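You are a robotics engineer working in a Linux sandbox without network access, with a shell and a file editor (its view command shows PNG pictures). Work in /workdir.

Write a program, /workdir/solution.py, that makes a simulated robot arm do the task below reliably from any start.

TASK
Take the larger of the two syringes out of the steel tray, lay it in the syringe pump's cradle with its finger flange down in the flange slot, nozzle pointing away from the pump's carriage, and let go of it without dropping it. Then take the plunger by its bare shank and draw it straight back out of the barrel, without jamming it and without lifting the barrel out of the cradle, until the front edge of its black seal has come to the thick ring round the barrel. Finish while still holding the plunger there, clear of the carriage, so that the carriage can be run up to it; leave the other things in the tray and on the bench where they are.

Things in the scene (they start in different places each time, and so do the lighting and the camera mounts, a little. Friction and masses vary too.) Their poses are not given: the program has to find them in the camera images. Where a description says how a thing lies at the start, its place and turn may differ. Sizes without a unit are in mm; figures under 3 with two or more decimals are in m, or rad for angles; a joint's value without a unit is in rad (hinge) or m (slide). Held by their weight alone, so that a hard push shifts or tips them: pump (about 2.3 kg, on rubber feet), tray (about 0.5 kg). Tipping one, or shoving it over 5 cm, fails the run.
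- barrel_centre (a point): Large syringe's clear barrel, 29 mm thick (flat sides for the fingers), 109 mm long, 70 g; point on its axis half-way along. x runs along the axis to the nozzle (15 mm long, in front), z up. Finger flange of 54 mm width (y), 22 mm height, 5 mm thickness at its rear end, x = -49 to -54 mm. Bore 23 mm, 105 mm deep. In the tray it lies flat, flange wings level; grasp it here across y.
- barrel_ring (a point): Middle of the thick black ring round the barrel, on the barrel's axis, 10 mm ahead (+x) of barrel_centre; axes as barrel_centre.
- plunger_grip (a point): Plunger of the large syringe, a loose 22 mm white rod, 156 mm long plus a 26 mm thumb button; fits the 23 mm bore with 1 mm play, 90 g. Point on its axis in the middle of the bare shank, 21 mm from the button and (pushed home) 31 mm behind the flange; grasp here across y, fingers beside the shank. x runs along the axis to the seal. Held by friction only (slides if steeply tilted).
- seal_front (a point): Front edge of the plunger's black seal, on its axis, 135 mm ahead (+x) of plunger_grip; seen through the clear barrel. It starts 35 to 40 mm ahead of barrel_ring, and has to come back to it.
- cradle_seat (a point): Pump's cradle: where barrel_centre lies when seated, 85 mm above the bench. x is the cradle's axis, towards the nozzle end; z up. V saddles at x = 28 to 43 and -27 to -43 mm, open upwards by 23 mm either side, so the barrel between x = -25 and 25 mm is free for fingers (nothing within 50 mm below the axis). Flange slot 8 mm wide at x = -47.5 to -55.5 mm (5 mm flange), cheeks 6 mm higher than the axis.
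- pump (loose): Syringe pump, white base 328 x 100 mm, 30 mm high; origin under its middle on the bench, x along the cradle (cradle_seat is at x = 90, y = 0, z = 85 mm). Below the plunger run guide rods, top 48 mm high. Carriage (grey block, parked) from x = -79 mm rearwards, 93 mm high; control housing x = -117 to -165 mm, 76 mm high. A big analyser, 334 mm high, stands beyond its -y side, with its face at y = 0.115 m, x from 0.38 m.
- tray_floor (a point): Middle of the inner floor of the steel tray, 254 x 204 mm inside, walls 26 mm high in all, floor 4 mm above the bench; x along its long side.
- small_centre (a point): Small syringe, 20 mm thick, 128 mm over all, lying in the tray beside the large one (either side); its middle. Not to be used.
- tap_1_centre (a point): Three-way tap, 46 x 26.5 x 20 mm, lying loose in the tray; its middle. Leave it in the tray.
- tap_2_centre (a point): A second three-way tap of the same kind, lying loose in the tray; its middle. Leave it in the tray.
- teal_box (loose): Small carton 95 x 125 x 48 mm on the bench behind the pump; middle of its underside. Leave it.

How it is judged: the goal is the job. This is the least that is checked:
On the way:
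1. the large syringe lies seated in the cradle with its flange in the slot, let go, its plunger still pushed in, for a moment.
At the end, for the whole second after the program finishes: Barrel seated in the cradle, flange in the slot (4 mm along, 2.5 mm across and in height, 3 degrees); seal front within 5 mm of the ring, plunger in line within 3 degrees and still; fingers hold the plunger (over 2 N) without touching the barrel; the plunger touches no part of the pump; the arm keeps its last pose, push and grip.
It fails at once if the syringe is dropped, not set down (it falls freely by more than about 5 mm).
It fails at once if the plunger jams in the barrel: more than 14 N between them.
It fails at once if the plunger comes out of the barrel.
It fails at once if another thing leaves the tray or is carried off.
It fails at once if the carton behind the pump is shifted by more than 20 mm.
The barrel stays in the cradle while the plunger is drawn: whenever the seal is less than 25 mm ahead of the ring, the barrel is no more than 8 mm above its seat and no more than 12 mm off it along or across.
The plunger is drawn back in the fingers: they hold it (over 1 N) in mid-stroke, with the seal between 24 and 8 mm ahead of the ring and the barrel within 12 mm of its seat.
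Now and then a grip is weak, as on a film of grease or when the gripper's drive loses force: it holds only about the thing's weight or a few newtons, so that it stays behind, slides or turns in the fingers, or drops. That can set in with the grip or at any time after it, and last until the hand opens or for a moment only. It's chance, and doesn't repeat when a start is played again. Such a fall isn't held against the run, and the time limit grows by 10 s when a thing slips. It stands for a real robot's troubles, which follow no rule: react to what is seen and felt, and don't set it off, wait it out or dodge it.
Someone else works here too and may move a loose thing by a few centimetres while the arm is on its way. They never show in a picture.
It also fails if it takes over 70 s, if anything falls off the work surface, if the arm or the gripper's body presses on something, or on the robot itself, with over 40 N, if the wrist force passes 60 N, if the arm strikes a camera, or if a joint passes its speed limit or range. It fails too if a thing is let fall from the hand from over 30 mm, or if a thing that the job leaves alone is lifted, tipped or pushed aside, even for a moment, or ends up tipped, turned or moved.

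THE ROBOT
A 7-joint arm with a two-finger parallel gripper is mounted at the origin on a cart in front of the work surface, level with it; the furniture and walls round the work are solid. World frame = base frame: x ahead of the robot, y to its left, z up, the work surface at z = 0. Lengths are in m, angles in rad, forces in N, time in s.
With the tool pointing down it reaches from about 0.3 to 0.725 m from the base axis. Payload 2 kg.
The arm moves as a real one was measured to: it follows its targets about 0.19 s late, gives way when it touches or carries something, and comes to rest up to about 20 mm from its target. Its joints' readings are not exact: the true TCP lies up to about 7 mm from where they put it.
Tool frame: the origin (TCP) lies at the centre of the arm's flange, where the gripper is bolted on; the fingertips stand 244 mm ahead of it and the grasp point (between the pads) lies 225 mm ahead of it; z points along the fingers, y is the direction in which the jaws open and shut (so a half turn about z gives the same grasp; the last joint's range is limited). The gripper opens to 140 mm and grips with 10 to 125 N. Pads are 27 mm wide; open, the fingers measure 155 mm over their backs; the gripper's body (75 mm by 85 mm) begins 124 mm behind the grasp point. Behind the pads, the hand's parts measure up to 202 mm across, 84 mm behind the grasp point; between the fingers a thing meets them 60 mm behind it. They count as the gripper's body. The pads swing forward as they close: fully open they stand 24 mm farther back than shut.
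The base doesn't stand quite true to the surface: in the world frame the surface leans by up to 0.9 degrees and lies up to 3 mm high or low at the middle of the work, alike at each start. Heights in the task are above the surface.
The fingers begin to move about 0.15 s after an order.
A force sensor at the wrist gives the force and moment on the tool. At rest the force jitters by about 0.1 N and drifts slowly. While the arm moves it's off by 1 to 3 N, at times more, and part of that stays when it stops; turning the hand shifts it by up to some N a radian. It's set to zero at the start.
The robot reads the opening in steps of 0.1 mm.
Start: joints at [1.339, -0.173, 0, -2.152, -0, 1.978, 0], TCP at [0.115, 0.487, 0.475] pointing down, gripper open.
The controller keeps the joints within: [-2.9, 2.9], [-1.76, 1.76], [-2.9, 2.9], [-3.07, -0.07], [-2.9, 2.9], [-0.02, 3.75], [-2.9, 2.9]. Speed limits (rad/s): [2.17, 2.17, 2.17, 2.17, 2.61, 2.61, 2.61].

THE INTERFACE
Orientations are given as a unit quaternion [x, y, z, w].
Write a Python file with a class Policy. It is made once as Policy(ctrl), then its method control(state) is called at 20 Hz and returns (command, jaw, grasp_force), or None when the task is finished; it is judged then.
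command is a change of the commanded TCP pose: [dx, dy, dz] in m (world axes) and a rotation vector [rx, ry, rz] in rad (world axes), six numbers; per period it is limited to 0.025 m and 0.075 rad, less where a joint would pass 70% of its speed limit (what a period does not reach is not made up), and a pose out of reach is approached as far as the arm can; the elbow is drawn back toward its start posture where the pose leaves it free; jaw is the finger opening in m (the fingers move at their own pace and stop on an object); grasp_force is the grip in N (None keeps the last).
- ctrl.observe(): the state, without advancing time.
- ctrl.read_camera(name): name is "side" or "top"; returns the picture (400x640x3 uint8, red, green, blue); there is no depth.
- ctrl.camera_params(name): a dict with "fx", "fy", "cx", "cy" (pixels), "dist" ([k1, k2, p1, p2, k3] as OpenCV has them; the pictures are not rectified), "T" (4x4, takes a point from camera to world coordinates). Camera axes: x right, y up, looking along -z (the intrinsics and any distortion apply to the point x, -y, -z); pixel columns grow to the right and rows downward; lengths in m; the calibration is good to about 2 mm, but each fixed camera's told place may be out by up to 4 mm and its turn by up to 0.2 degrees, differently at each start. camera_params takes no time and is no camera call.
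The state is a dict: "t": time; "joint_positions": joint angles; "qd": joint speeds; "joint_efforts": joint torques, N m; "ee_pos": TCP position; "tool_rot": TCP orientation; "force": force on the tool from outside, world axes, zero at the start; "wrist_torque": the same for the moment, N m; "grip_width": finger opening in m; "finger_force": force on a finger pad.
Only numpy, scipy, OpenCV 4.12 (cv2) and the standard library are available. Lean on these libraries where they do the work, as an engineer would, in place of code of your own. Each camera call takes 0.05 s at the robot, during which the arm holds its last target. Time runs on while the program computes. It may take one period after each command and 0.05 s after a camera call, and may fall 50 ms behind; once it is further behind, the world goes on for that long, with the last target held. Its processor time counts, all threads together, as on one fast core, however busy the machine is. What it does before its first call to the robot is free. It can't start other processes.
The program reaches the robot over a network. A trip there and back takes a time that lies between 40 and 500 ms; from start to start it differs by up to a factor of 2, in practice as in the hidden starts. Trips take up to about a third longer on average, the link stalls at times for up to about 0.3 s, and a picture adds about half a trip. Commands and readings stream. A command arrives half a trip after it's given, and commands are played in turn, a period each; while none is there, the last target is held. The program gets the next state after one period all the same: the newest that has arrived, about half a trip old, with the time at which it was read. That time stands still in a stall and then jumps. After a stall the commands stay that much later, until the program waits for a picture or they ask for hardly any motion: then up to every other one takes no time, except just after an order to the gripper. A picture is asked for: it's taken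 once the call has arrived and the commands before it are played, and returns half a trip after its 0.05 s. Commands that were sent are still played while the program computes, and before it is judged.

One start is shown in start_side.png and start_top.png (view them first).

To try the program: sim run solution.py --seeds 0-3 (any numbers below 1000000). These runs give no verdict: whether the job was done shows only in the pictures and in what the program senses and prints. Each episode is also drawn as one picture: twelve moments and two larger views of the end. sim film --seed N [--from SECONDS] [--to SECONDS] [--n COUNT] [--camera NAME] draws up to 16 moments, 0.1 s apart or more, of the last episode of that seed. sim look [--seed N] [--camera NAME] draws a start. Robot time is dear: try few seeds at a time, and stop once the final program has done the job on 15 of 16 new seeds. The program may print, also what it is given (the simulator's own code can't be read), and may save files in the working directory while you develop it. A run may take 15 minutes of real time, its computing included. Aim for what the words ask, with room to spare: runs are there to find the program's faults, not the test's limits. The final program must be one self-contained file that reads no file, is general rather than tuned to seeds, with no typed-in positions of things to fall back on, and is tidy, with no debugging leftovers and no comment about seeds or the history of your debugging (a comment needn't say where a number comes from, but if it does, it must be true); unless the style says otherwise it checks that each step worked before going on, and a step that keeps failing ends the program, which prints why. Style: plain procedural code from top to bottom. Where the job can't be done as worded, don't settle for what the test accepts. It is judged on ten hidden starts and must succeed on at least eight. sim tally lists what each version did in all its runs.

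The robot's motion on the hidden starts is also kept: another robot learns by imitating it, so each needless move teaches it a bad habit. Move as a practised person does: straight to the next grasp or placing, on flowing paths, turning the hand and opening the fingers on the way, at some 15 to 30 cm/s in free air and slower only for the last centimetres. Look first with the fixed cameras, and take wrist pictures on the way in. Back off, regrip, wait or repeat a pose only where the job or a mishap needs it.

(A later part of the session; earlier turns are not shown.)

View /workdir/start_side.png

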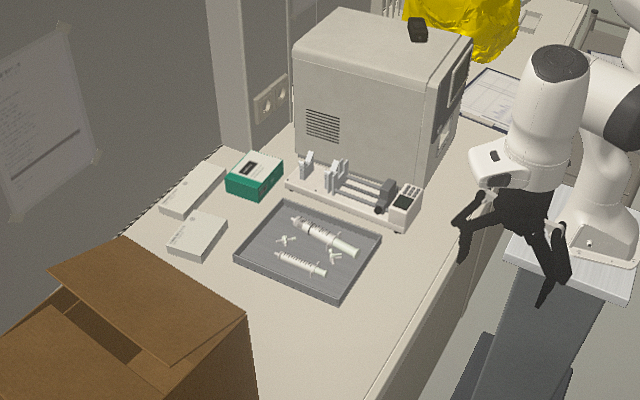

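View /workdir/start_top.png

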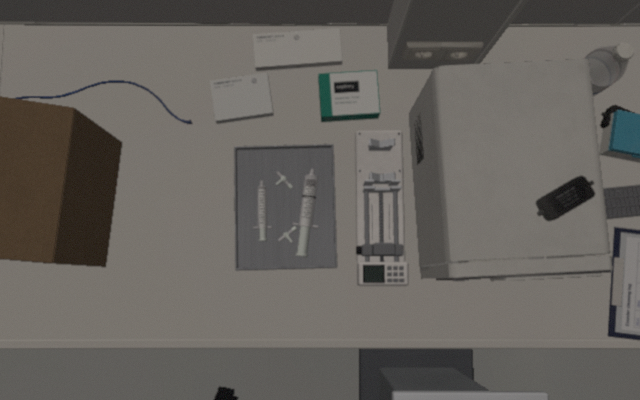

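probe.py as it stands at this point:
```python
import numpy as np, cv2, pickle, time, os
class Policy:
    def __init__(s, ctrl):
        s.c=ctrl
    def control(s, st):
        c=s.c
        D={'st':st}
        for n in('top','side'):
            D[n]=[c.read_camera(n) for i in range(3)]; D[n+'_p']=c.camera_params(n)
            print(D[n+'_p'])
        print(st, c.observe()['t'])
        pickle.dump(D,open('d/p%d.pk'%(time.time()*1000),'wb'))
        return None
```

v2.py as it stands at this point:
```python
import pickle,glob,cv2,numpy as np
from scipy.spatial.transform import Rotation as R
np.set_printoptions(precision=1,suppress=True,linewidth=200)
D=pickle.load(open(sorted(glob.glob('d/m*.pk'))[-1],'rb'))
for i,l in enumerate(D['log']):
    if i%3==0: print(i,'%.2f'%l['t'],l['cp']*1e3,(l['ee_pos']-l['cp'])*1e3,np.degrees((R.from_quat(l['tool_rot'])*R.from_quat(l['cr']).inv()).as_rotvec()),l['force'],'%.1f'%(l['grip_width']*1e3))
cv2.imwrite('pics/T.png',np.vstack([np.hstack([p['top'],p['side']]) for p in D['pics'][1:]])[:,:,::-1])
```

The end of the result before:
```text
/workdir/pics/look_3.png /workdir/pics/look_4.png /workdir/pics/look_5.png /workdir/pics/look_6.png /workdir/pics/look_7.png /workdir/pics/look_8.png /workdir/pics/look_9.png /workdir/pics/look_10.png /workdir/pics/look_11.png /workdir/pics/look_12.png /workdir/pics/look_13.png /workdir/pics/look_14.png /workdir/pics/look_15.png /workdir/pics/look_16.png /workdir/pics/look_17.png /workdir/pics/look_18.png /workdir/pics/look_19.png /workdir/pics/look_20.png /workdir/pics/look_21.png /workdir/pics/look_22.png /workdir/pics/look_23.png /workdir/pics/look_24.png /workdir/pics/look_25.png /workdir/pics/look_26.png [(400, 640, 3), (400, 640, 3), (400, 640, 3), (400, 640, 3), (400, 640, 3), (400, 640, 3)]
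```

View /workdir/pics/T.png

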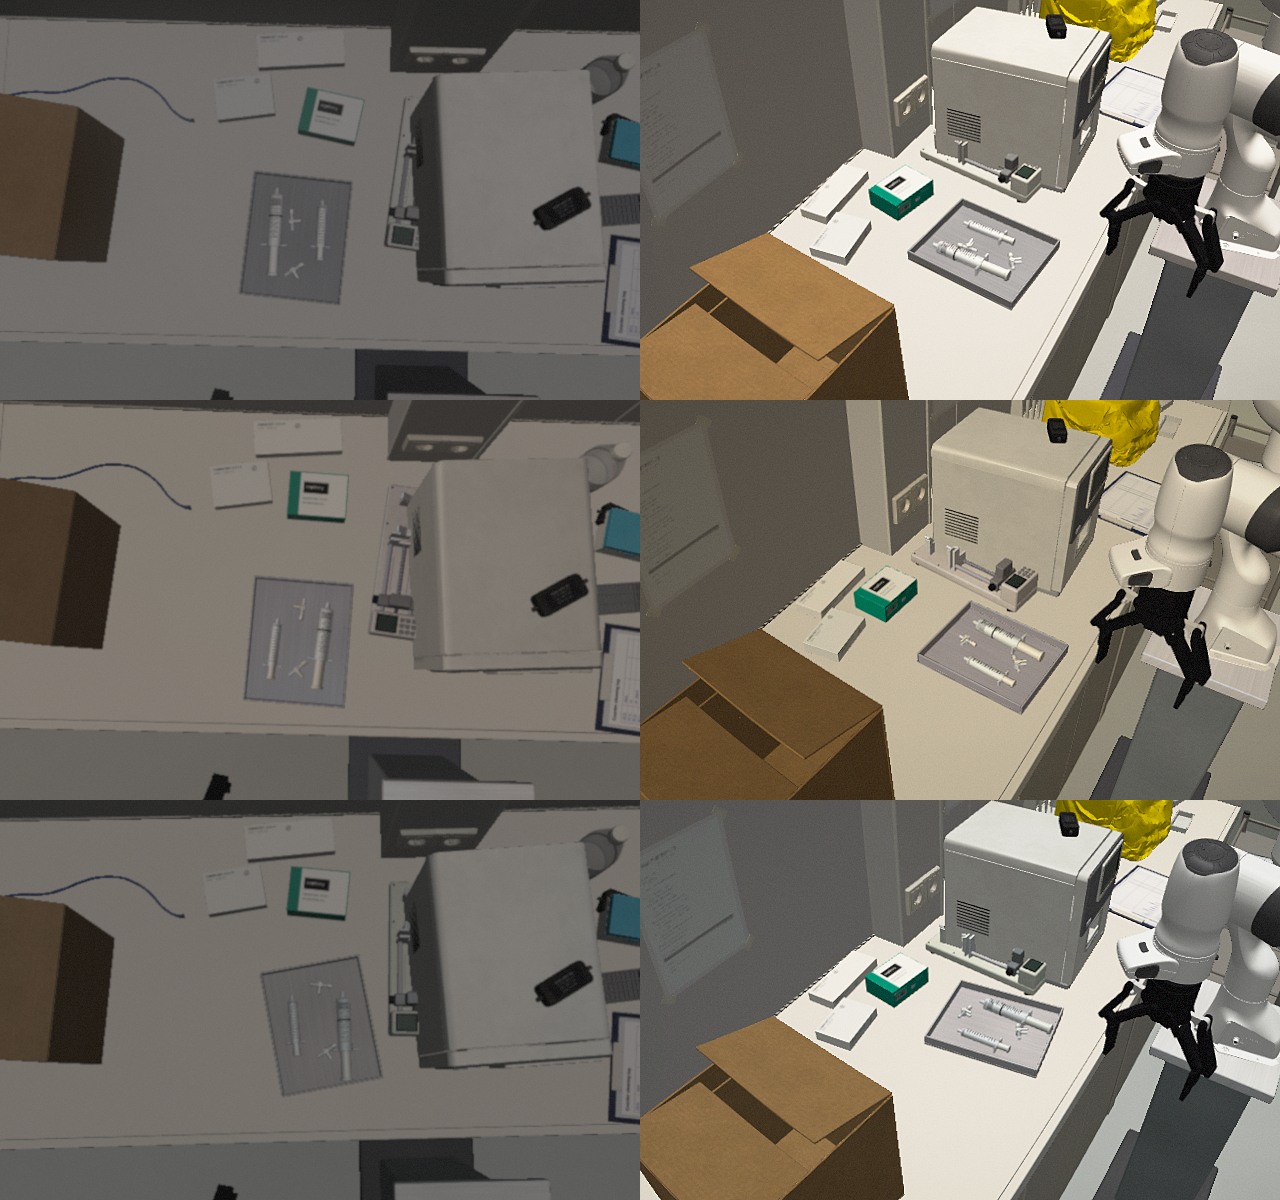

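```bash
cd /workdir; sed -i 's/print(D\[n+._p.\])/pass/; s/print(st, /print(/' probe.py; for s in 15 17 21 23 28; do sim run probe.py --seeds $s; done; python3 -c "
import cv2,numpy as np,pickle,glob
I=[]
for f in sorted(glob.glob('d/p*.pk'))[4:]:
    D=pickle.load(open(f,'rb'));I.append(np.vstack([cv2.convertScaleAbs(D['top'][2][60:340,200:480],alpha=1.5),D['side'][2][60:340,200:480]]))
cv2.imwrite('pics/T.png',np.hstack(I)[:,:,::-1])"
```

View /workdir/pics/T.png

```text
seed 15: ran (2.47 s)
  peaks (forces smoothed over 0.04 s; joint_speed as a share of its limit): {'wrist_N': 0.04, 'joint_speed': 0.0}
  printed:
    1.125
1 run
seed 17: ran (3.24 s)
  peaks (forces smoothed over 0.04 s; joint_speed as a share of its limit): {'wrist_N': 0.04, 'joint_speed': 0.0}
  printed:
    1.8583
1 run
seed 21: ran (2.63 s)
  peaks (forces smoothed over 0.04 s; joint_speed as a share of its limit): {'wrist_N': 0.04, 'joint_speed': 0.0}
  printed:
    1.2833
1 run
seed 23: ran (2.94 s)
  peaks (forces smoothed over 0.04 s; joint_speed as a share of its limit): {'wrist_N': 0.04, 'joint_speed': 0.0}
  printed:
    1.5583
1 run
seed 28: ran (2.43 s)
  peaks (forces smoothed over 0.04 s; joint_speed as a share of its limit): {'wrist_N': 0.04, 'joint_speed': 0.0}
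  printed:
    1.0833
1 run
```

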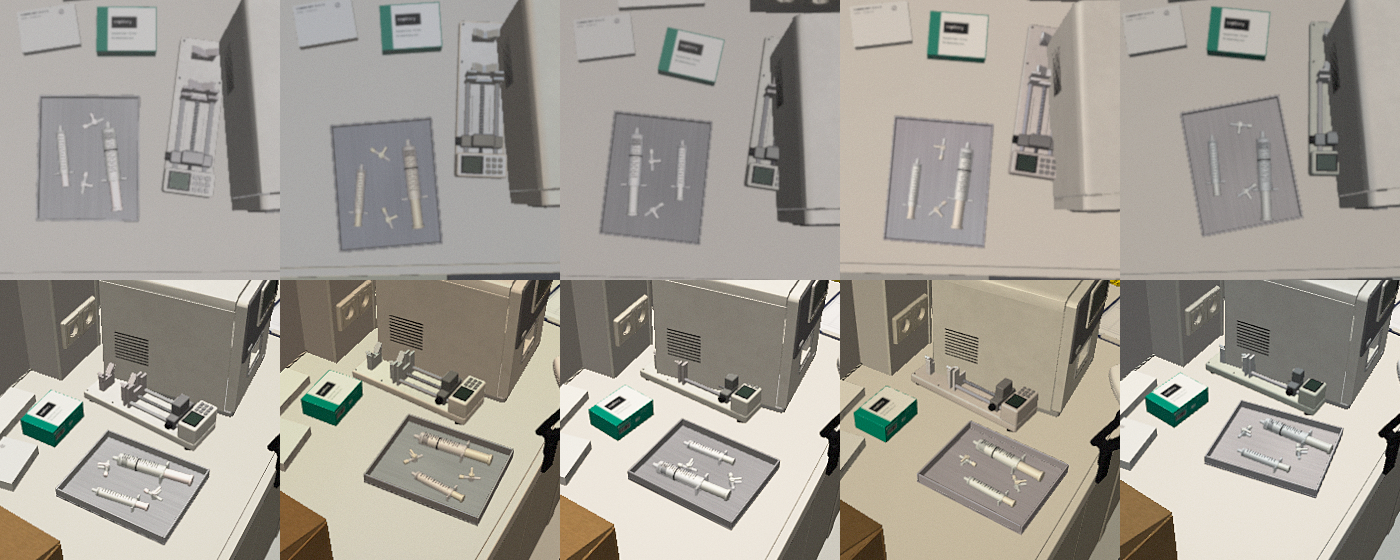

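```bash
cd /workdir; cat > probe3.py <<'E'
exec(open('/workdir/probe2.py').read())
def run(s):
        s.p=s.st['ee_pos'].copy(); s.r=R.from_quat(s.st['tool_rot']); s.pic()
        D=R.from_quat([1,0,0,0]); s.jaw=0.048
        yield from s.mv([.52,.42,.31],D,2.2); yield from s.hold(.8); s.pic()
        s.jaw=0.029
        yield from s.mv([.56,.36,.40],D,1.2)
        yield from s.mv([.60,.26,.37],D,1.2); yield from s.hold(.8); s.pic()
Policy.run=run
E
python3 - <<'E'
a=open('/workdir/probe2.py').read();b=open('/workdir/probe3.py').read().split('\n',1)[1];open('/workdir/probe3.py','w').write(a+b)
E
sim run probe3.py --seeds 21;sim run probe3.py --seeds 17; python3 -c "
import cv2,numpy as np,pickle,glob
I=[]
for f in sorted(glob.glob('d/m*.pk'))[1:]:
    D=pickle.load(open(f,'rb'));I.append(np.hstack([np.vstack([cv2.convertScaleAbs(p['top'][60:340,200:480],alpha=1.5),p['side'][60:340,200:480]]) for p in D['pics']]))
cv2.imwrite('pics/T.png',np.hstack(I)[:,:,::-1])
D=pickle.load(open(sorted(glob.glob('d/p*.pk'))[0],'rb'))
def bp(P,uv,z):
    K=np.array([[P['fx'],0,P['cx']],[0,P['fy'],P['cy']],[0,0,1]]);n=cv2.undistortPoints(np.array([[uv]],float),K,P['dist'])[0,0];d=P['T'][:3,:3]@[n[0],-n[1],-1];o=P['T'][:3,3];return o+d*(z-o[2])/d[2]
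for f in sorted(glob.glob('d/p*.pk'))[4:]:
    D=pickle.load(open(f,'rb'));print(bp(D['top_p'],(416,180),0))
"
```

View /workdir/pics/T.png

```text
seed 21: ran (8.92 s)
  peaks (forces smoothed over 0.04 s; joint_speed as a share of its limit): {'wrist_N': 0.98, 'joint_speed': 0.29}
seed 21 drawn, picture: /workdir/pics/film_11_21.png
1 run
seed 17: ran (9.63 s)
  peaks (forces smoothed over 0.04 s; joint_speed as a share of its limit): {'wrist_N': 0.99, 'joint_speed': 0.29}
seed 17 drawn, picture: /workdir/pics/film_12_17.png
1 run
[0.57389823 0.12798541 0.        ]
[0.55405303 0.12342243 0.        ]
[0.60388172 0.10579015 0.        ]
[0.57354797 0.0912071  0.        ]
[0.57023266 0.10043208 0.        ]
```

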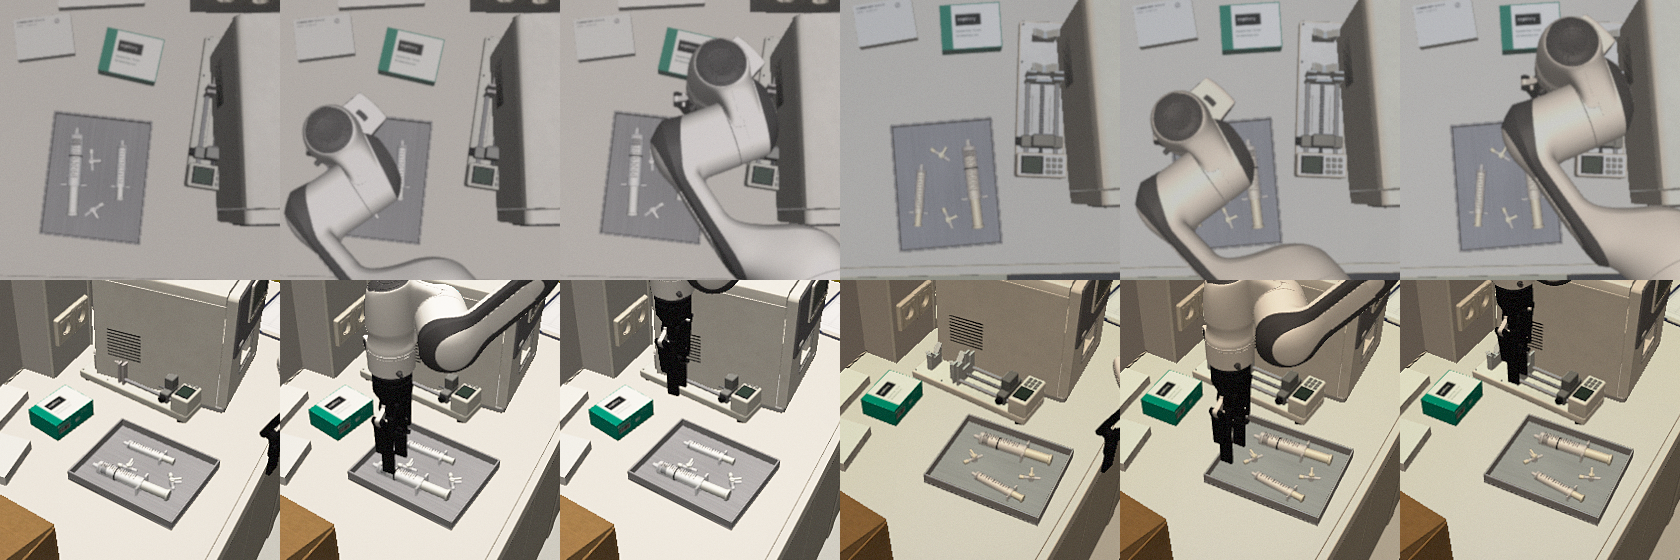

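```bash
cd /workdir; cat > v3.py <<'E'
import cv2,numpy as np,pickle,glob
D=pickle.load(open(sorted(glob.glob('d/p*.pk'))[2],'rb'))
Z=lambda a,k:cv2.resize(a,None,fx=k,fy=k,interpolation=cv2.INTER_CUBIC)
s=np.mean(D['side'],0).astype(np.uint8)
cv2.imwrite('pics/S.png',Z(s[150:285,280:445],10)[:,:,::-1])
M=[pickle.load(open(f,'rb')) for f in sorted(glob.glob('d/m*.pk'))]
g=lambda a:(255*(a/255.)**.5).astype(np.uint8)
cv2.imwrite('pics/T.png',np.hstack([Z(g(M[0]['pics'][2]['side'][140:270,265:335]),8),Z(g(M[1]['pics'][1]['side'][145:275,285:355]),8),Z(g(M[0]['pics'][3]['side'][50:180,290:360]),8)])[:,:,::-1])
E
python3 v3.py
```

View /workdir/pics/S.png

View /workdir/pics/T.png

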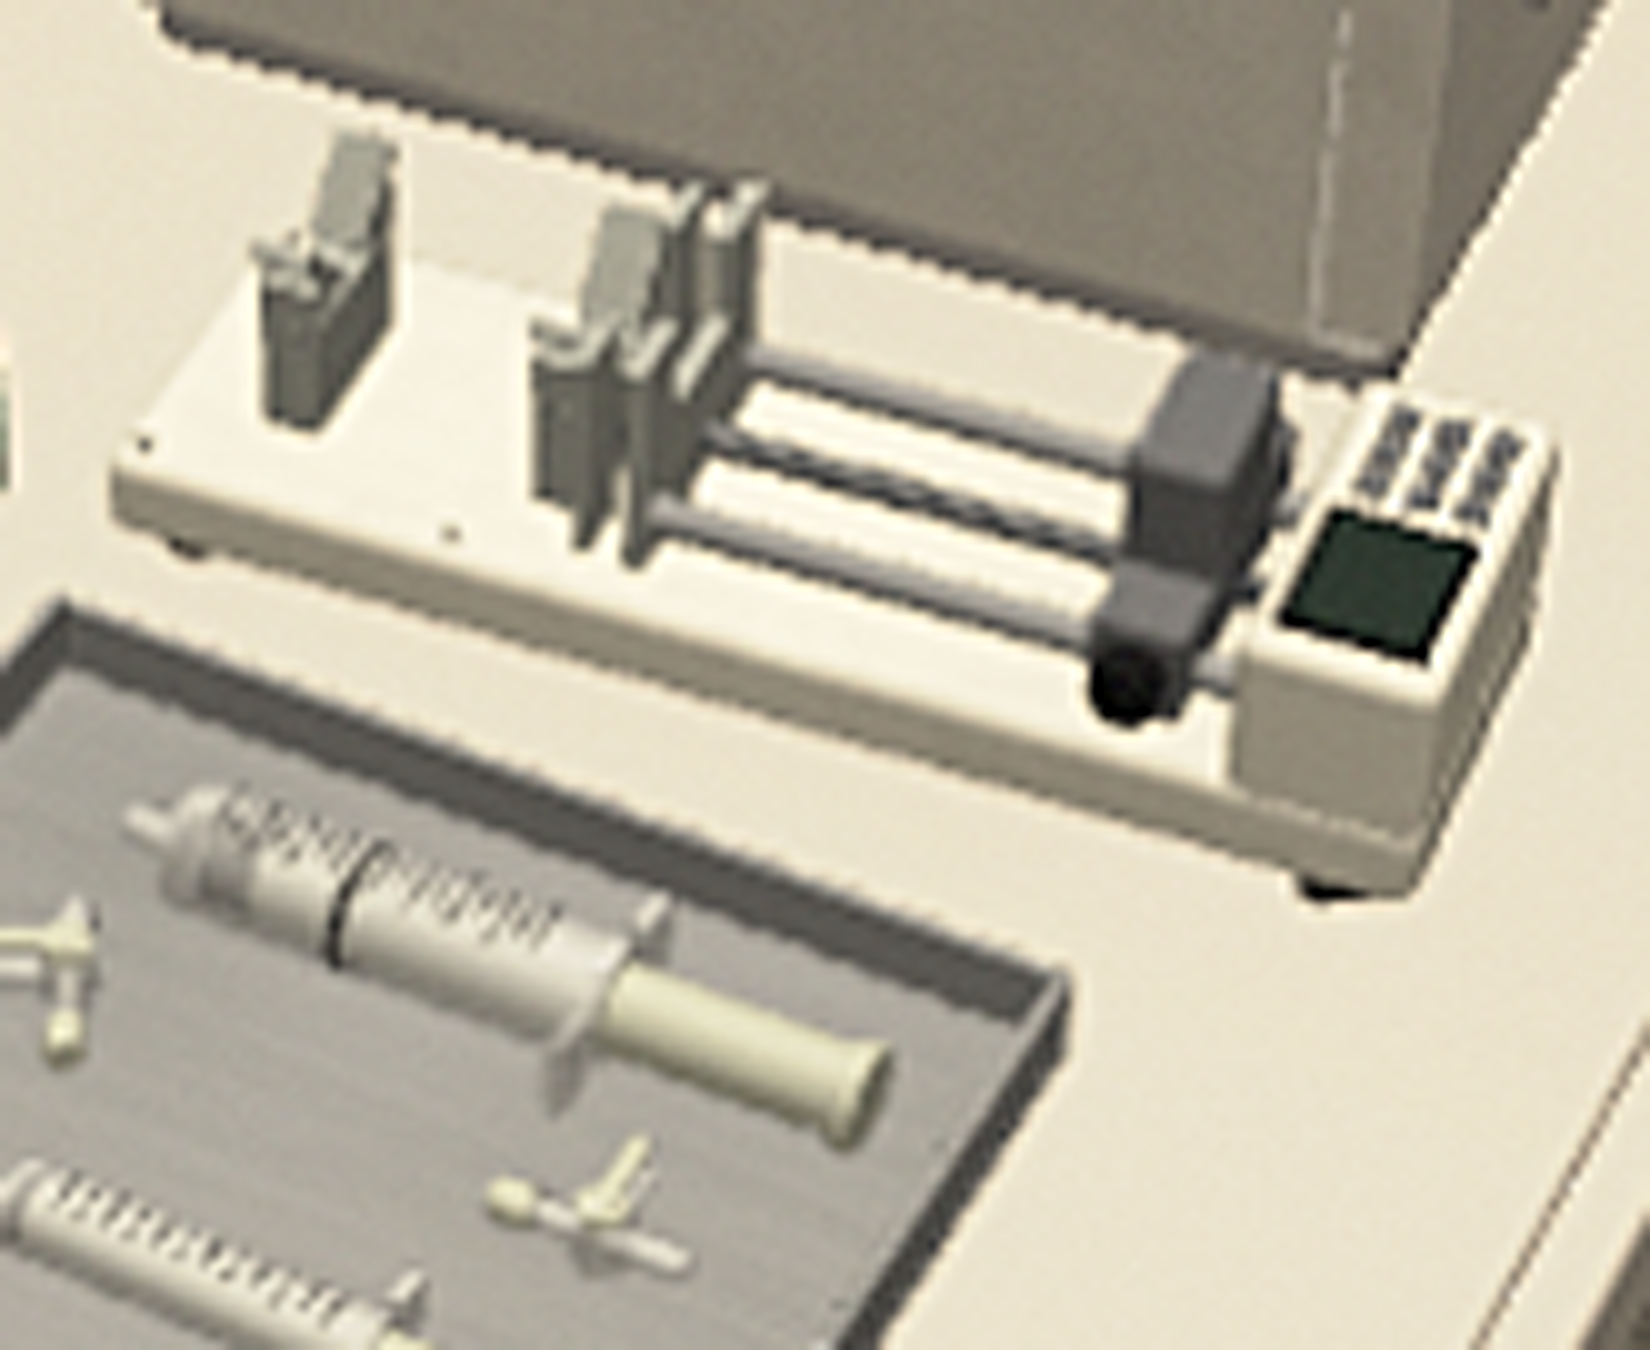

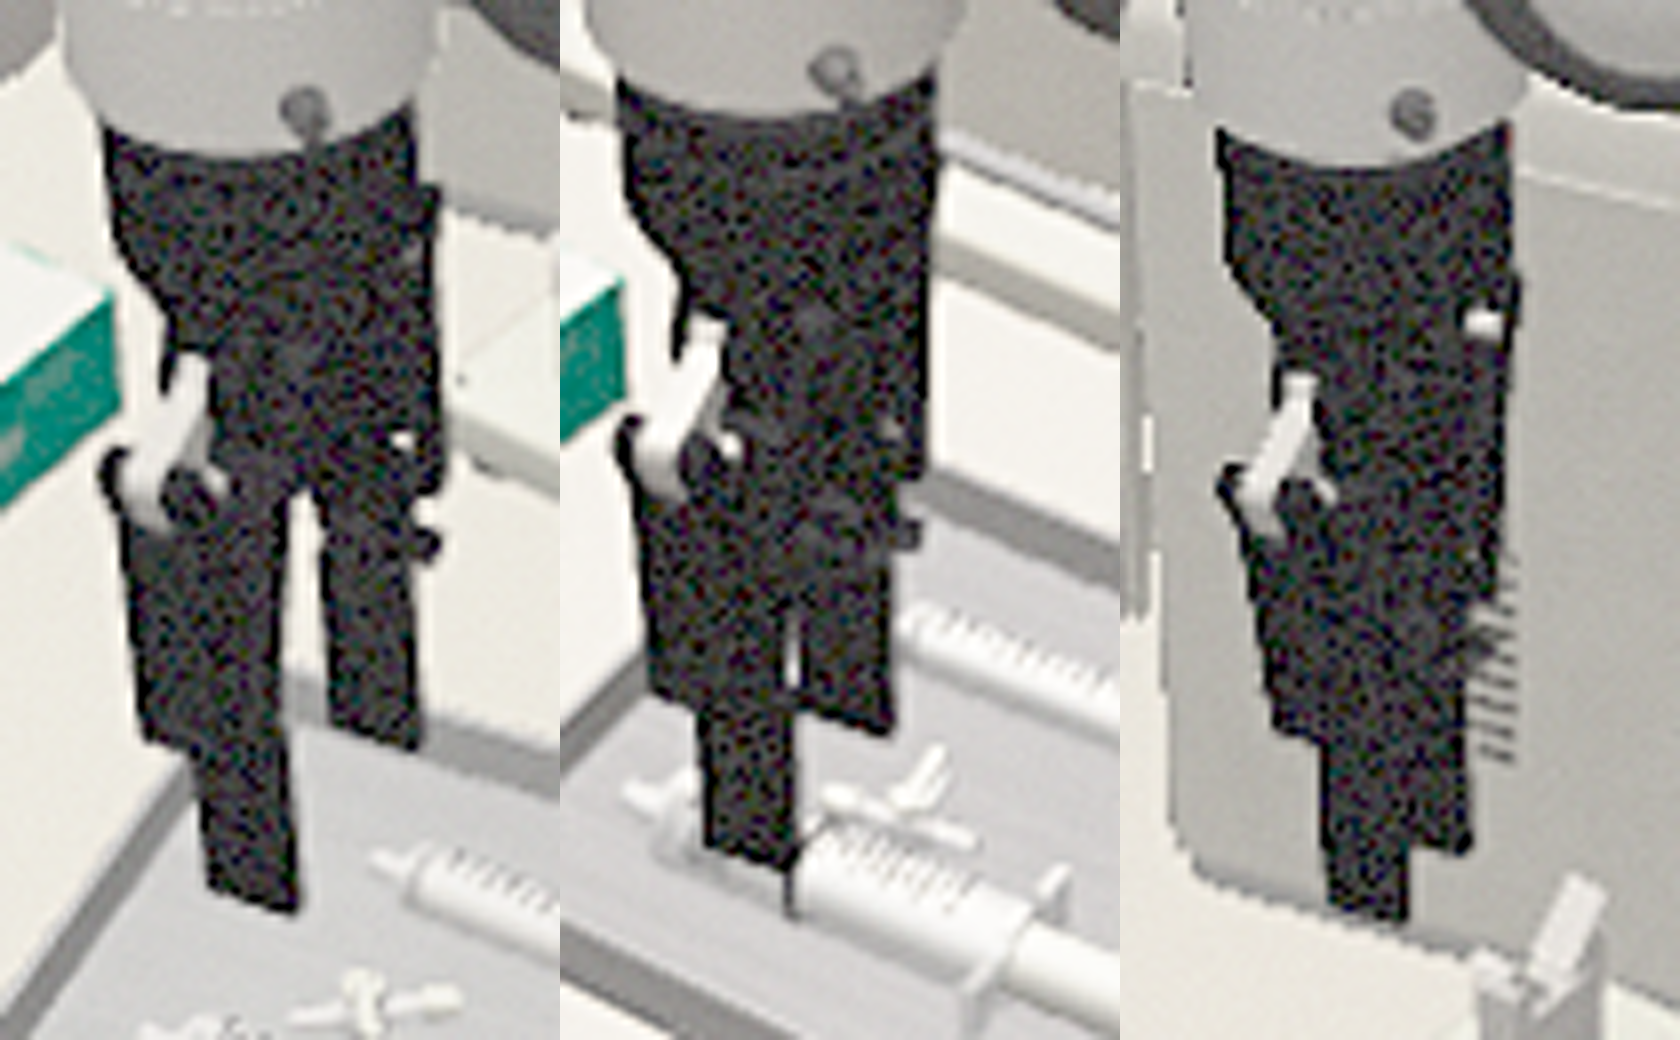

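```bash
cd /workdir; cat > vis.py <<'E'
import itertools
import cv2
import numpy as np
from scipy.spatial import ConvexHull
from scipy.spatial.transform import Rotation

cv2.setNumThreads(1)
MM = 0.001
UP = np.array([0.0, 0.0, 1.0])


def frame(position=(0, 0, 0), yaw=0.0, pitch=0.0, roll=0.0):
    T = np.eye(4)
    T[:3, :3] = Rotation.from_euler("ZYX", [yaw, pitch, roll]).as_matrix()
    T[:3, 3] = position
    return T


def apply(T, points):
    return np.asarray(points) @ T[:3, :3].T + T[:3, 3]


def heading(T):
    return np.arctan2(T[1, 0], T[0, 0])


# ---------------------------------------------------------------- shapes
# A shape is a list of convex solids (corners, face planes, rough brightness), drawn up in mm.
# A solid without a brightness is a veil: whatever it covers in a picture is ignored.

def solid(corners, shade):
    corners = np.array(corners, float) * MM
    return corners, np.unique(ConvexHull(corners).equations.round(7), axis=0), shade


def box(x, y, z, shade):
    return solid(list(itertools.product(x, y, z)), shade)


def rod(x, radius, shade, y=0.0, z=0.0, sides=8):
    angles = (np.arange(sides) + 0.5) * 2 * np.pi / sides
    r = radius / np.cos(np.pi / sides) ** 0.67
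    return solid([(end, y + r * np.cos(a), z + r * np.sin(a)) for end in x for a in angles], shade)


def prism(x, outline, shade):
    return solid([(end, y, z) for end in x for y, z in outline], shade)


# ---------------------------------------------------------------- vision

def make_camera(params):
    K = np.array([[params["fx"], 0, params["cx"]], [0, params["fy"], params["cy"]], [0, 0, 1]])
    dist = np.array(params["dist"], float)
    T = np.array(params["T"]) @ np.diag([1.0, -1, -1, 1])
    pixels = np.mgrid[:400, :640][::-1].reshape(2, -1).T.astype(np.float32)
    flat = cv2.undistortPoints(pixels[:, None], K, dist).reshape(400, 640, 2)
    rays = np.dstack([flat, np.ones((400, 640))]) @ T[:3, :3].T
    return {"K": K, "dist": dist, "eye": T[:3, 3], "from_world": np.linalg.inv(T), "rays": rays.astype(np.float32)}


def project(cam, points):
    local = apply(cam["from_world"], points).reshape(-1, 3)
    flat = local[:, :2] / local[:, 2:]
    r2 = (flat ** 2).sum(1, keepdims=True)
    return flat * (1 + cam["dist"][0] * r2 + cam["dist"][1] * r2 ** 2) * np.diag(cam["K"])[:2] + cam["K"][:2, 2]


def back_project(cam, pixel, height):
    ray = cv2.getRectSubPix(cam["rays"], (1, 1), tuple(map(float, pixel)))[0, 0]
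    return cam["eye"] + ray * (height - cam["eye"][2]) / ray[2]


def window(cam, bodies, margin):
    """Picture rectangle (left, top, right, bottom) round the bodies, each a pair (shape, pose)."""
    pixels = project(cam, np.vstack([apply(T, s[0]) for shape, T in bodies for s in shape if s[2] is not None]))
    low = np.clip(pixels.min(0) - margin, 0, [632, 392]).astype(int)
    high = np.clip(pixels.max(0) + margin + 1, low + 8, [640, 400]).astype(int)
    return (*low, *high)


def render(cam, bodies, rect, fine):
    """Casts fine x fine rays a pixel. Returns each ray's face, depth and direction, and each face's body and shade."""
    left, top, right, bottom = rect
    rays = cv2.resize(cam["rays"][top:bottom, left:right], None, fx=fine, fy=fine)
    faces = np.zeros(rays.shape[:2], np.int32)
    depth = np.full(rays.shape[:2], 9.0, np.float32)
    owners, shades = [-1], [0.0]
    for index, (shape, T) in enumerate(bodies):
        for corners, planes, shade in shape:
            pixels = (project(cam, apply(T, corners)) - [left, top] + 0.5) * fine
            (u0, v0), (u1, v1) = np.maximum([pixels.min(0) - 1, pixels.max(0) + 2], 0).astype(int)
            part = np.s_[v0:v1, u0:u1]
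            if not faces[part].size:
                continue
            normals = planes[:, :3] @ T[:3, :3].T
            gap = (normals @ (cam["eye"] - T[:3, 3]) + planes[:, 3]).astype(np.float32)
            nearness = -(normals / gap[:, None]).astype(np.float32) @ rays[part].reshape(-1, 3).T
            front = nearness[gap > 0]
            entry = front.min(0).reshape(faces[part].shape)
            leave = nearness[gap <= 0].max(0).reshape(entry.shape)
            hit = (entry > leave) & (entry * depth[part] > 1)
            depth[part][hit] = 1 / entry[hit]
            faces[part][hit] = len(owners) + front[:, hit.ravel()].argmin(0)
            owners += [index] * len(front)
            shades += list((np.nan if shade is None else shade) * (0.6 + 0.4 * normals[gap > 0, 2]))
    return faces, depth, rays, np.array(owners), np.array(shades)


def shrink(image, fine):
    return cv2.resize(image.astype(np.float32), None, fx=1 / fine, fy=1 / fine, interpolation=cv2.INTER_AREA)


def blur(image, sigma):
    return cv2.GaussianBlur(image, (0, 0), sigma)


def explain(picture, faces, shades, fine):
    """Gives each face the brightness that best explains the picture; the background is taken from round about."""
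    bare = (shrink(faces > 0, fine) == 0).astype(np.float32)
    bare = cv2.erode(bare, np.ones((2, 2)))
    weight = 1e-3
    ground = (blur(picture * bare, 2) + weight * picture.mean()) / (blur(bare, 2) + weight)
    ground = cv2.resize(ground, None, fx=fine, fy=fine)
    area = np.bincount(faces.ravel(), minlength=len(shades)) + 1
    colours, rest = np.zeros(len(shades), np.float32), picture
    for _ in range(3):
        spread = cv2.resize(rest, None, fx=fine, fy=fine, interpolation=cv2.INTER_NEAREST)
        colours += np.bincount(faces.ravel(), spread.ravel(), len(shades)) / area
        painted = np.where(faces > 0, colours[faces], ground)
        rest = picture - shrink(painted, fine)
    return painted, rest


def fit(cam, gray, place, guess, spread, others=(), blurs=(1.5, 1.0, 0.7, 0.7), fine=3):
    """Refines the parameters of place(parameters) -> bodies until their rendering matches the picture.

    spread is how far each parameter is expected to lie from the guess; others are bodies that stay put.
    Returns the parameters and the share of the bodies' edge contrast that the picture bears out.
    """
    guess, spread = np.array(guess, float), np.array(spread, float)
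    values = guess.copy()
    for sigma in blurs:
        bodies = place(values)
        rect = left, top, right, bottom = window(cam, bodies, 5)
        picture = gray[top:bottom, left:right]
        faces, depth, rays, owners, shades = render(cam, bodies + list(others), rect, fine)
        painted, rest = explain(picture, faces, shades, fine)
        nudged = [place(values + nudge) for nudge in np.diag(spread) * 0.01]
        slopes = np.zeros((len(values), picture.size), np.float32)
        for axis, (dv, du) in enumerate([(0, 1), (1, 0)]):
            v, u = np.nonzero(faces[dv:, du:] != faces[:len(faces) - dv, :faces.shape[1] - du])
            step = painted[v + dv, u + du] - painted[v, u]
            nearer = depth[v + dv, u + du] < depth[v, u]
            v, u = v + dv * nearer, u + du * nearer
            for index, (_, T) in enumerate(bodies):
                own = owners[faces[v, u]] == index
                points = cam["eye"] + rays[v[own], u[own]] * depth[v[own], u[own], None]
                cells = v[own] // fine * picture.shape[1] + u[own] // fine
                start = project(cam, points)[:, axis]
                for k, moved in enumerate(nudged):
                    flow = project(cam, apply(moved[index][1] @ np.linalg.inv(T), points))[:, axis] - start
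                    slopes[k] -= np.bincount(cells, flow * step[own] * 100 / fine, picture.size)
        slopes = np.array([blur(s.reshape(picture.shape), sigma).ravel() for s in slopes])
        seen = (blur(shrink(np.isnan(shades)[faces], fine), sigma) < 0.03).ravel()
        error = blur(rest, sigma).ravel()
        scale = 0.1 * picture.mean()
        weights = seen / (scale ** 2 + error ** 2)
        normal = (slopes * weights) @ slopes.T + np.eye(len(values))
        values = values + spread * np.linalg.solve(normal, (slopes * weights) @ error - (values - guess) / spread)
    own = seen & (blur(shrink((owners[faces] >= 0) & (owners[faces] < len(bodies)), fine), 1).ravel() > 0.1)
    expected = shrink(np.where(faces > 0, np.nan_to_num(shades)[faces], painted / max(picture.mean(), 1)), fine)
    global DBG
    DBG = dict(picture=picture, rest=rest, seen=seen.reshape(picture.shape), own=own.reshape(picture.shape), cov=np.linalg.inv(normal)*np.outer(spread,spread))
    if own.sum() < 20:
        return values, 0.0
    return values, 1 - error[own].var() / blur(picture, sigma).ravel()[own].var()


def search(cam, gray, shape, centre, reach, yaws, ground):
    """Coarse search for a shape lying level within reach of centre. Returns x, y, yaw and the correlation."""
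    best = (0.0, 0.0, 0.0, -1.0)
    origin = project(cam, centre)[0]
    margin = int(reach * cam["K"][0, 0] / np.linalg.norm(centre - cam["eye"]))
    for yaw in yaws:
        bodies = [(shape, frame(centre, yaw))]
        rect = left, top, right, bottom = window(cam, bodies, 3)
        faces, _, _, _, shades = render(cam, bodies, rect, 1)
        shades[0] = ground
        template = blur(shades[faces].astype(np.float32), 1.0)
        mask = cv2.dilate((faces > 0).astype(np.float32), np.ones((5, 5)))
        u0, v0 = max(left - margin, 0), max(top - margin, 0)
        region = blur(gray[v0:bottom + margin, u0:right + margin], 1.0)
        scores = np.nan_to_num(cv2.matchTemplate(region, template, cv2.TM_CCOEFF_NORMED, mask=mask), posinf=0)
        _, score, _, (u, v) = cv2.minMaxLoc(scores)
        if score > best[3]:
            found = back_project(cam, origin + [u0 + u - left, v0 + v - top], centre[2])
            best = (found[0], found[1], yaw, score)
    return best
E
cat > model.py <<'E'
from vis import *
P0=dict(bz=8,sy=24,sz=62,vy=26,vz=88,v0=66,vt=6,c0=46.5,c1=29.5,cy=35,ci=16,cz=70,ry=29,rz=43,rr=5,lr=4,lz=43,kx=-101,ky=40,kz=58,ty=20,nr=9,ny=52,nz=45,hy=49,dx0=-124,dx1=-158,dy0=42,dy1=0,px0=-125,px1=-158,py0=-6,py1=-42,by=50,bx0=-164,bx1=164,hx0=-117,hx1=-165,hz=76,tx=-79,tz=93)
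def pump(p):
    globals().update(p)
    S=[box((bx0,bx1),(-by,by),(bz,30),1.0),box((hx0,hx1),(-hy,hy),(30,hz),1.0),box((dx0,dx1),(dy0,dy1),(hz-1,hz+.5),.15),box((px0,px1),(py0,py1),(hz-1,hz+1),.65),
       box((tx,kx),(-ky,ky),(32,kz),.45),box((tx,kx),(-ty,ty),(kz,tz),.45),
       solid([((tx+kx)/2+nr*np.cos(a),y,nz+nr*np.sin(a)) for y in(ky,ny) for a in np.arange(8)*np.pi/4],.05),
       rod((hx0,c1),lr,.4,0,lz,6)]
    for s in(1,-1):
        S+=[rod((hx0,c1),rr,.65,s*ry,rz,6)]
        for x in((118,133),(47,63)): S+=[prism(x,[(0,v0),(s*vy,vz),(s*(vy+vt*.7),vz-vt*.7),(s*vt,v0-vt*.7),(0,v0-vt*.7)],.7)]
        for x in((42.5,c0),(c1,34.5)): S+=[box(x,(s*ci,s*cy),(30,91),.7)]
    for x in((118,133),(47,63)): S+=[box(x,(-sy,sy),(30,sz),.7)]
    for x in((42.5,c0),(c1,34.5)): S+=[box(x,(-ci,ci),(30,cz),.7)]
    return S
S0=dict(br=14.5,r0=8.5,r1=11.5,s0=41,s1=50,f=54.5,nzr=3.5,nx=69.5,fy=27,fz=11,pr=11,b0=-106,b1=-110,btr=13)
def syr(p):
    globals().update(p)
    B=[rod((-49,r0),br,1,sides=10),rod((r0,r1),br+.3,.2,sides=10),rod((r1,s0),br,1,sides=10),rod((s0,s1),br,.75,sides=10),rod((s1,f),br,.9,sides=10),rod((f,nx),nzr,1,sides=6),box((-54,-49),(-fy,fy),(-fz,fz),.9)]
    Pl=[rod((b0,-50),pr,1.05,sides=10),rod((b1,b0),btr,1.05,sides=10)]
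    return B,Pl
ANALYSER=[box((380,800),(-250,115),(0,334),.6)]
def load():
    import pickle,glob
    out=[]
    for f in sorted(glob.glob('d/p*.pk')):
        D=pickle.load(open(f,'rb'));out.append({n:(make_camera(D[n+'_p']),np.mean(D[n],(0,3)).astype(np.float32)) for n in('top','side')})
    return out
def dbg(k=5):
    import vis;d=vis.DBG;p=d['picture'];g=255/p.max()
    return cv2.resize(np.clip(np.hstack([p*g,(p-d['rest'])*g*d['seen'],128+d['rest']*g*2*d['seen']]),0,255).astype(np.uint8),None,fx=k,fy=k,interpolation=cv2.INTER_CUBIC)
def stack(I):
    W=max(i.shape[1] for i in I);return np.vstack([np.pad(i,[(0,2),(0,W-i.shape[1])]+[(0,0)]*(i.ndim-2)) for i in I])
E
cat > t1.py <<'E'
from model import *
import time,pickle
np.set_printoptions(precision=2,suppress=True,linewidth=200)
PU=pump(P0);B,Pl=syr(S0);I=[];out=[]
for k,D in enumerate(load()):
  o={}
  for n in('top','side'):
    cam,g=D[n];t=time.time()
    s=search(cam,g,PU,np.array([.52,.2,0]),.2,np.radians(np.arange(-16,17,4)),.9);t1=time.time()
    v,q=fit(cam,g,lambda v:[(PU,frame([v[0],v[1],0],v[2]))],s[:3],[.01,.01,.05],[(ANALYSER,np.eye(4))],blurs=(2,2,1.5,1,.7,.7));t2=time.time()
    if k==2:I.append(dbg(3))
    s2=search(cam,g,B+Pl,np.array([.52,.4,.0185]),.2,np.radians(np.arange(-24,25,4)),.6)
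    w,q2=fit(cam,g,lambda v:[(B,frame([v[0],v[1],.0185],v[2])),(Pl,frame([v[0],v[1],.0185],v[2])@frame([v[3],0,0]))],[*s2[:3],0],[.01,.01,.05,.003],blurs=(2,2,1.5,1,.7,.7))
    if k==2:I.append(dbg())
    o[n]=(v,w)
    print(k,n,np.array(s)*[1e3,1e3,57.3,1],v*[1e3,1e3,57.3],'%.2f'%q,'|',np.array(s2)*[1e3,1e3,57.3,1],w*[1e3,1e3,57.3,1e3],'%.2f'%q2,'%.2f %.2f'%(t1-t,t2-t1))
  out.append(o)
pickle.dump(out,open('d/init.pk','wb'))
cv2.imwrite('pics/T.png',stack(I))
E
export OPENBLAS_NUM_THREADS=1; python3 t1.py
```

View /workdir/pics/T.png

```text
0 top [459.79 190.55   0.     0.86] [462.93 190.44  -0.04] 0.86 | [480.65 474.41  -4.     0.59] [477.02 474.25  -5.02   1.08] 0.81 0.13 0.12
0 side [463.72 186.73   0.     0.85] [465.18 187.85   0.2 ] 0.88 | [480.94 470.84  -4.     0.69] [479.92 472.04  -3.69  -0.55] 0.81 0.14 0.14
1 top [446.11 185.73  -8.     0.88] [449.03 186.15  -8.33] 0.88 | [484.12 481.01  -4.     0.61] [479.94 482.72  -4.03   2.31] 0.76 0.12 0.10
1 side [437.5 194.1  -8.    0.8] [442.94 193.7   -7.58] 0.85 | [475.52 483.19  -4.     0.72] [471.02 486.03  -1.7    4.33] 0.74 0.10 0.11
2 top [482.31 224.25   4.     0.91] [483.81 224.59   5.22] 0.90 | [509.11 377.22   0.     0.76] [504.98 377.29   0.07   0.39] 0.79 0.11 0.09
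2 side [484.61 216.88   4.     0.86] [486.38 216.14   5.54] 0.90 | [510.62 367.05   0.     0.74] [506.46 369.34   1.2    1.06] 0.80 0.10 0.09
3 top [473.62 238.34  -8.     0.9 ] [476.13 237.    -7.16] 0.89 | [486.33 487.98 -12.     0.8 ] [486.47 488.93 -12.97  -1.04] 0.85 0.11 0.11
3 side [473.25 245.    -8.     0.8 ] [477.02 244.97  -6.75] 0.90 | [486.68 494.68 -12.     0.8 ] [481.61 496.98 -10.59   4.36] 0.78 0.10 0.11
4 top [581.55 179.95  -4.     0.62] [579.92 176.04  -7.74] 0.77 | [498.75 350.02   8.     0.81] [494.61 348.83   7.13   0.9 ] 0.85 0.12 0.09
4 side [579.43 179.69  -8.     0.7 ] [576.11 179.96  -7.52] 0.87 | [497.73 350.48   8.     0.76] [497.57 351.27   9.42   0.27] 0.83 0.10 0.10
5 top [600.08 161.73   0.     0.57] [597.83 158.15  -3.26] 0.82 | [445.41 303.79   4.     0.8 ] [441.55 303.92   4.36   0.81] 0.84 0.11 0.07
5 side [604.92 147.94  -4.     0.68] [601.52 150.69  -2.58] 0.90 | [446.96 296.54   8.     0.77] [443.77 295.95   7.87   4.28] 0.80 0.11 0.10
6 top [548.29 289.27  -8.     0.41] [546.44 289.68  -7.86] 0.46 | [507.04 406.01  -4.     0.83] [502.36 406.54  -3.34  -0.21] 0.87 0.11 0.08
6 side [623.69 102.2   -4.     0.49] [619.26 105.38  -6.04] 0.65 | [500.94 403.11   0.     0.79] [501.35 403.57   0.46  -4.51] 0.85 0.10 0.09
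7 top [615.8  122.82  -8.     0.71] [611.27 126.72  -7.23] 0.92 | [450.   298.43  -4.     0.77] [447.97 299.24  -5.2   -0.11] 0.82 0.11 0.09
7 side [617.91 136.91  -4.     0.6 ] [610.66 136.47  -5.69] 0.88 | [447.73 304.24   0.     0.85] [443.59 302.91  -2.65   2.13] 0.84 0.10 0.09
8 top [530.51 395.25  12.     0.38] [525.22 388.3   13.81] 0.44 | [474.99 254.55   0.     0.63] [470.25 252.56   0.15   2.34] 0.81 0.11 0.10
8 side [621.31 103.4    0.     0.49] [611.97 107.29  -1.48] 0.82 | [438.95 390.51  12.     0.66] [439.83 389.87  12.75  -1.95] 0.84 0.10 0.08
```

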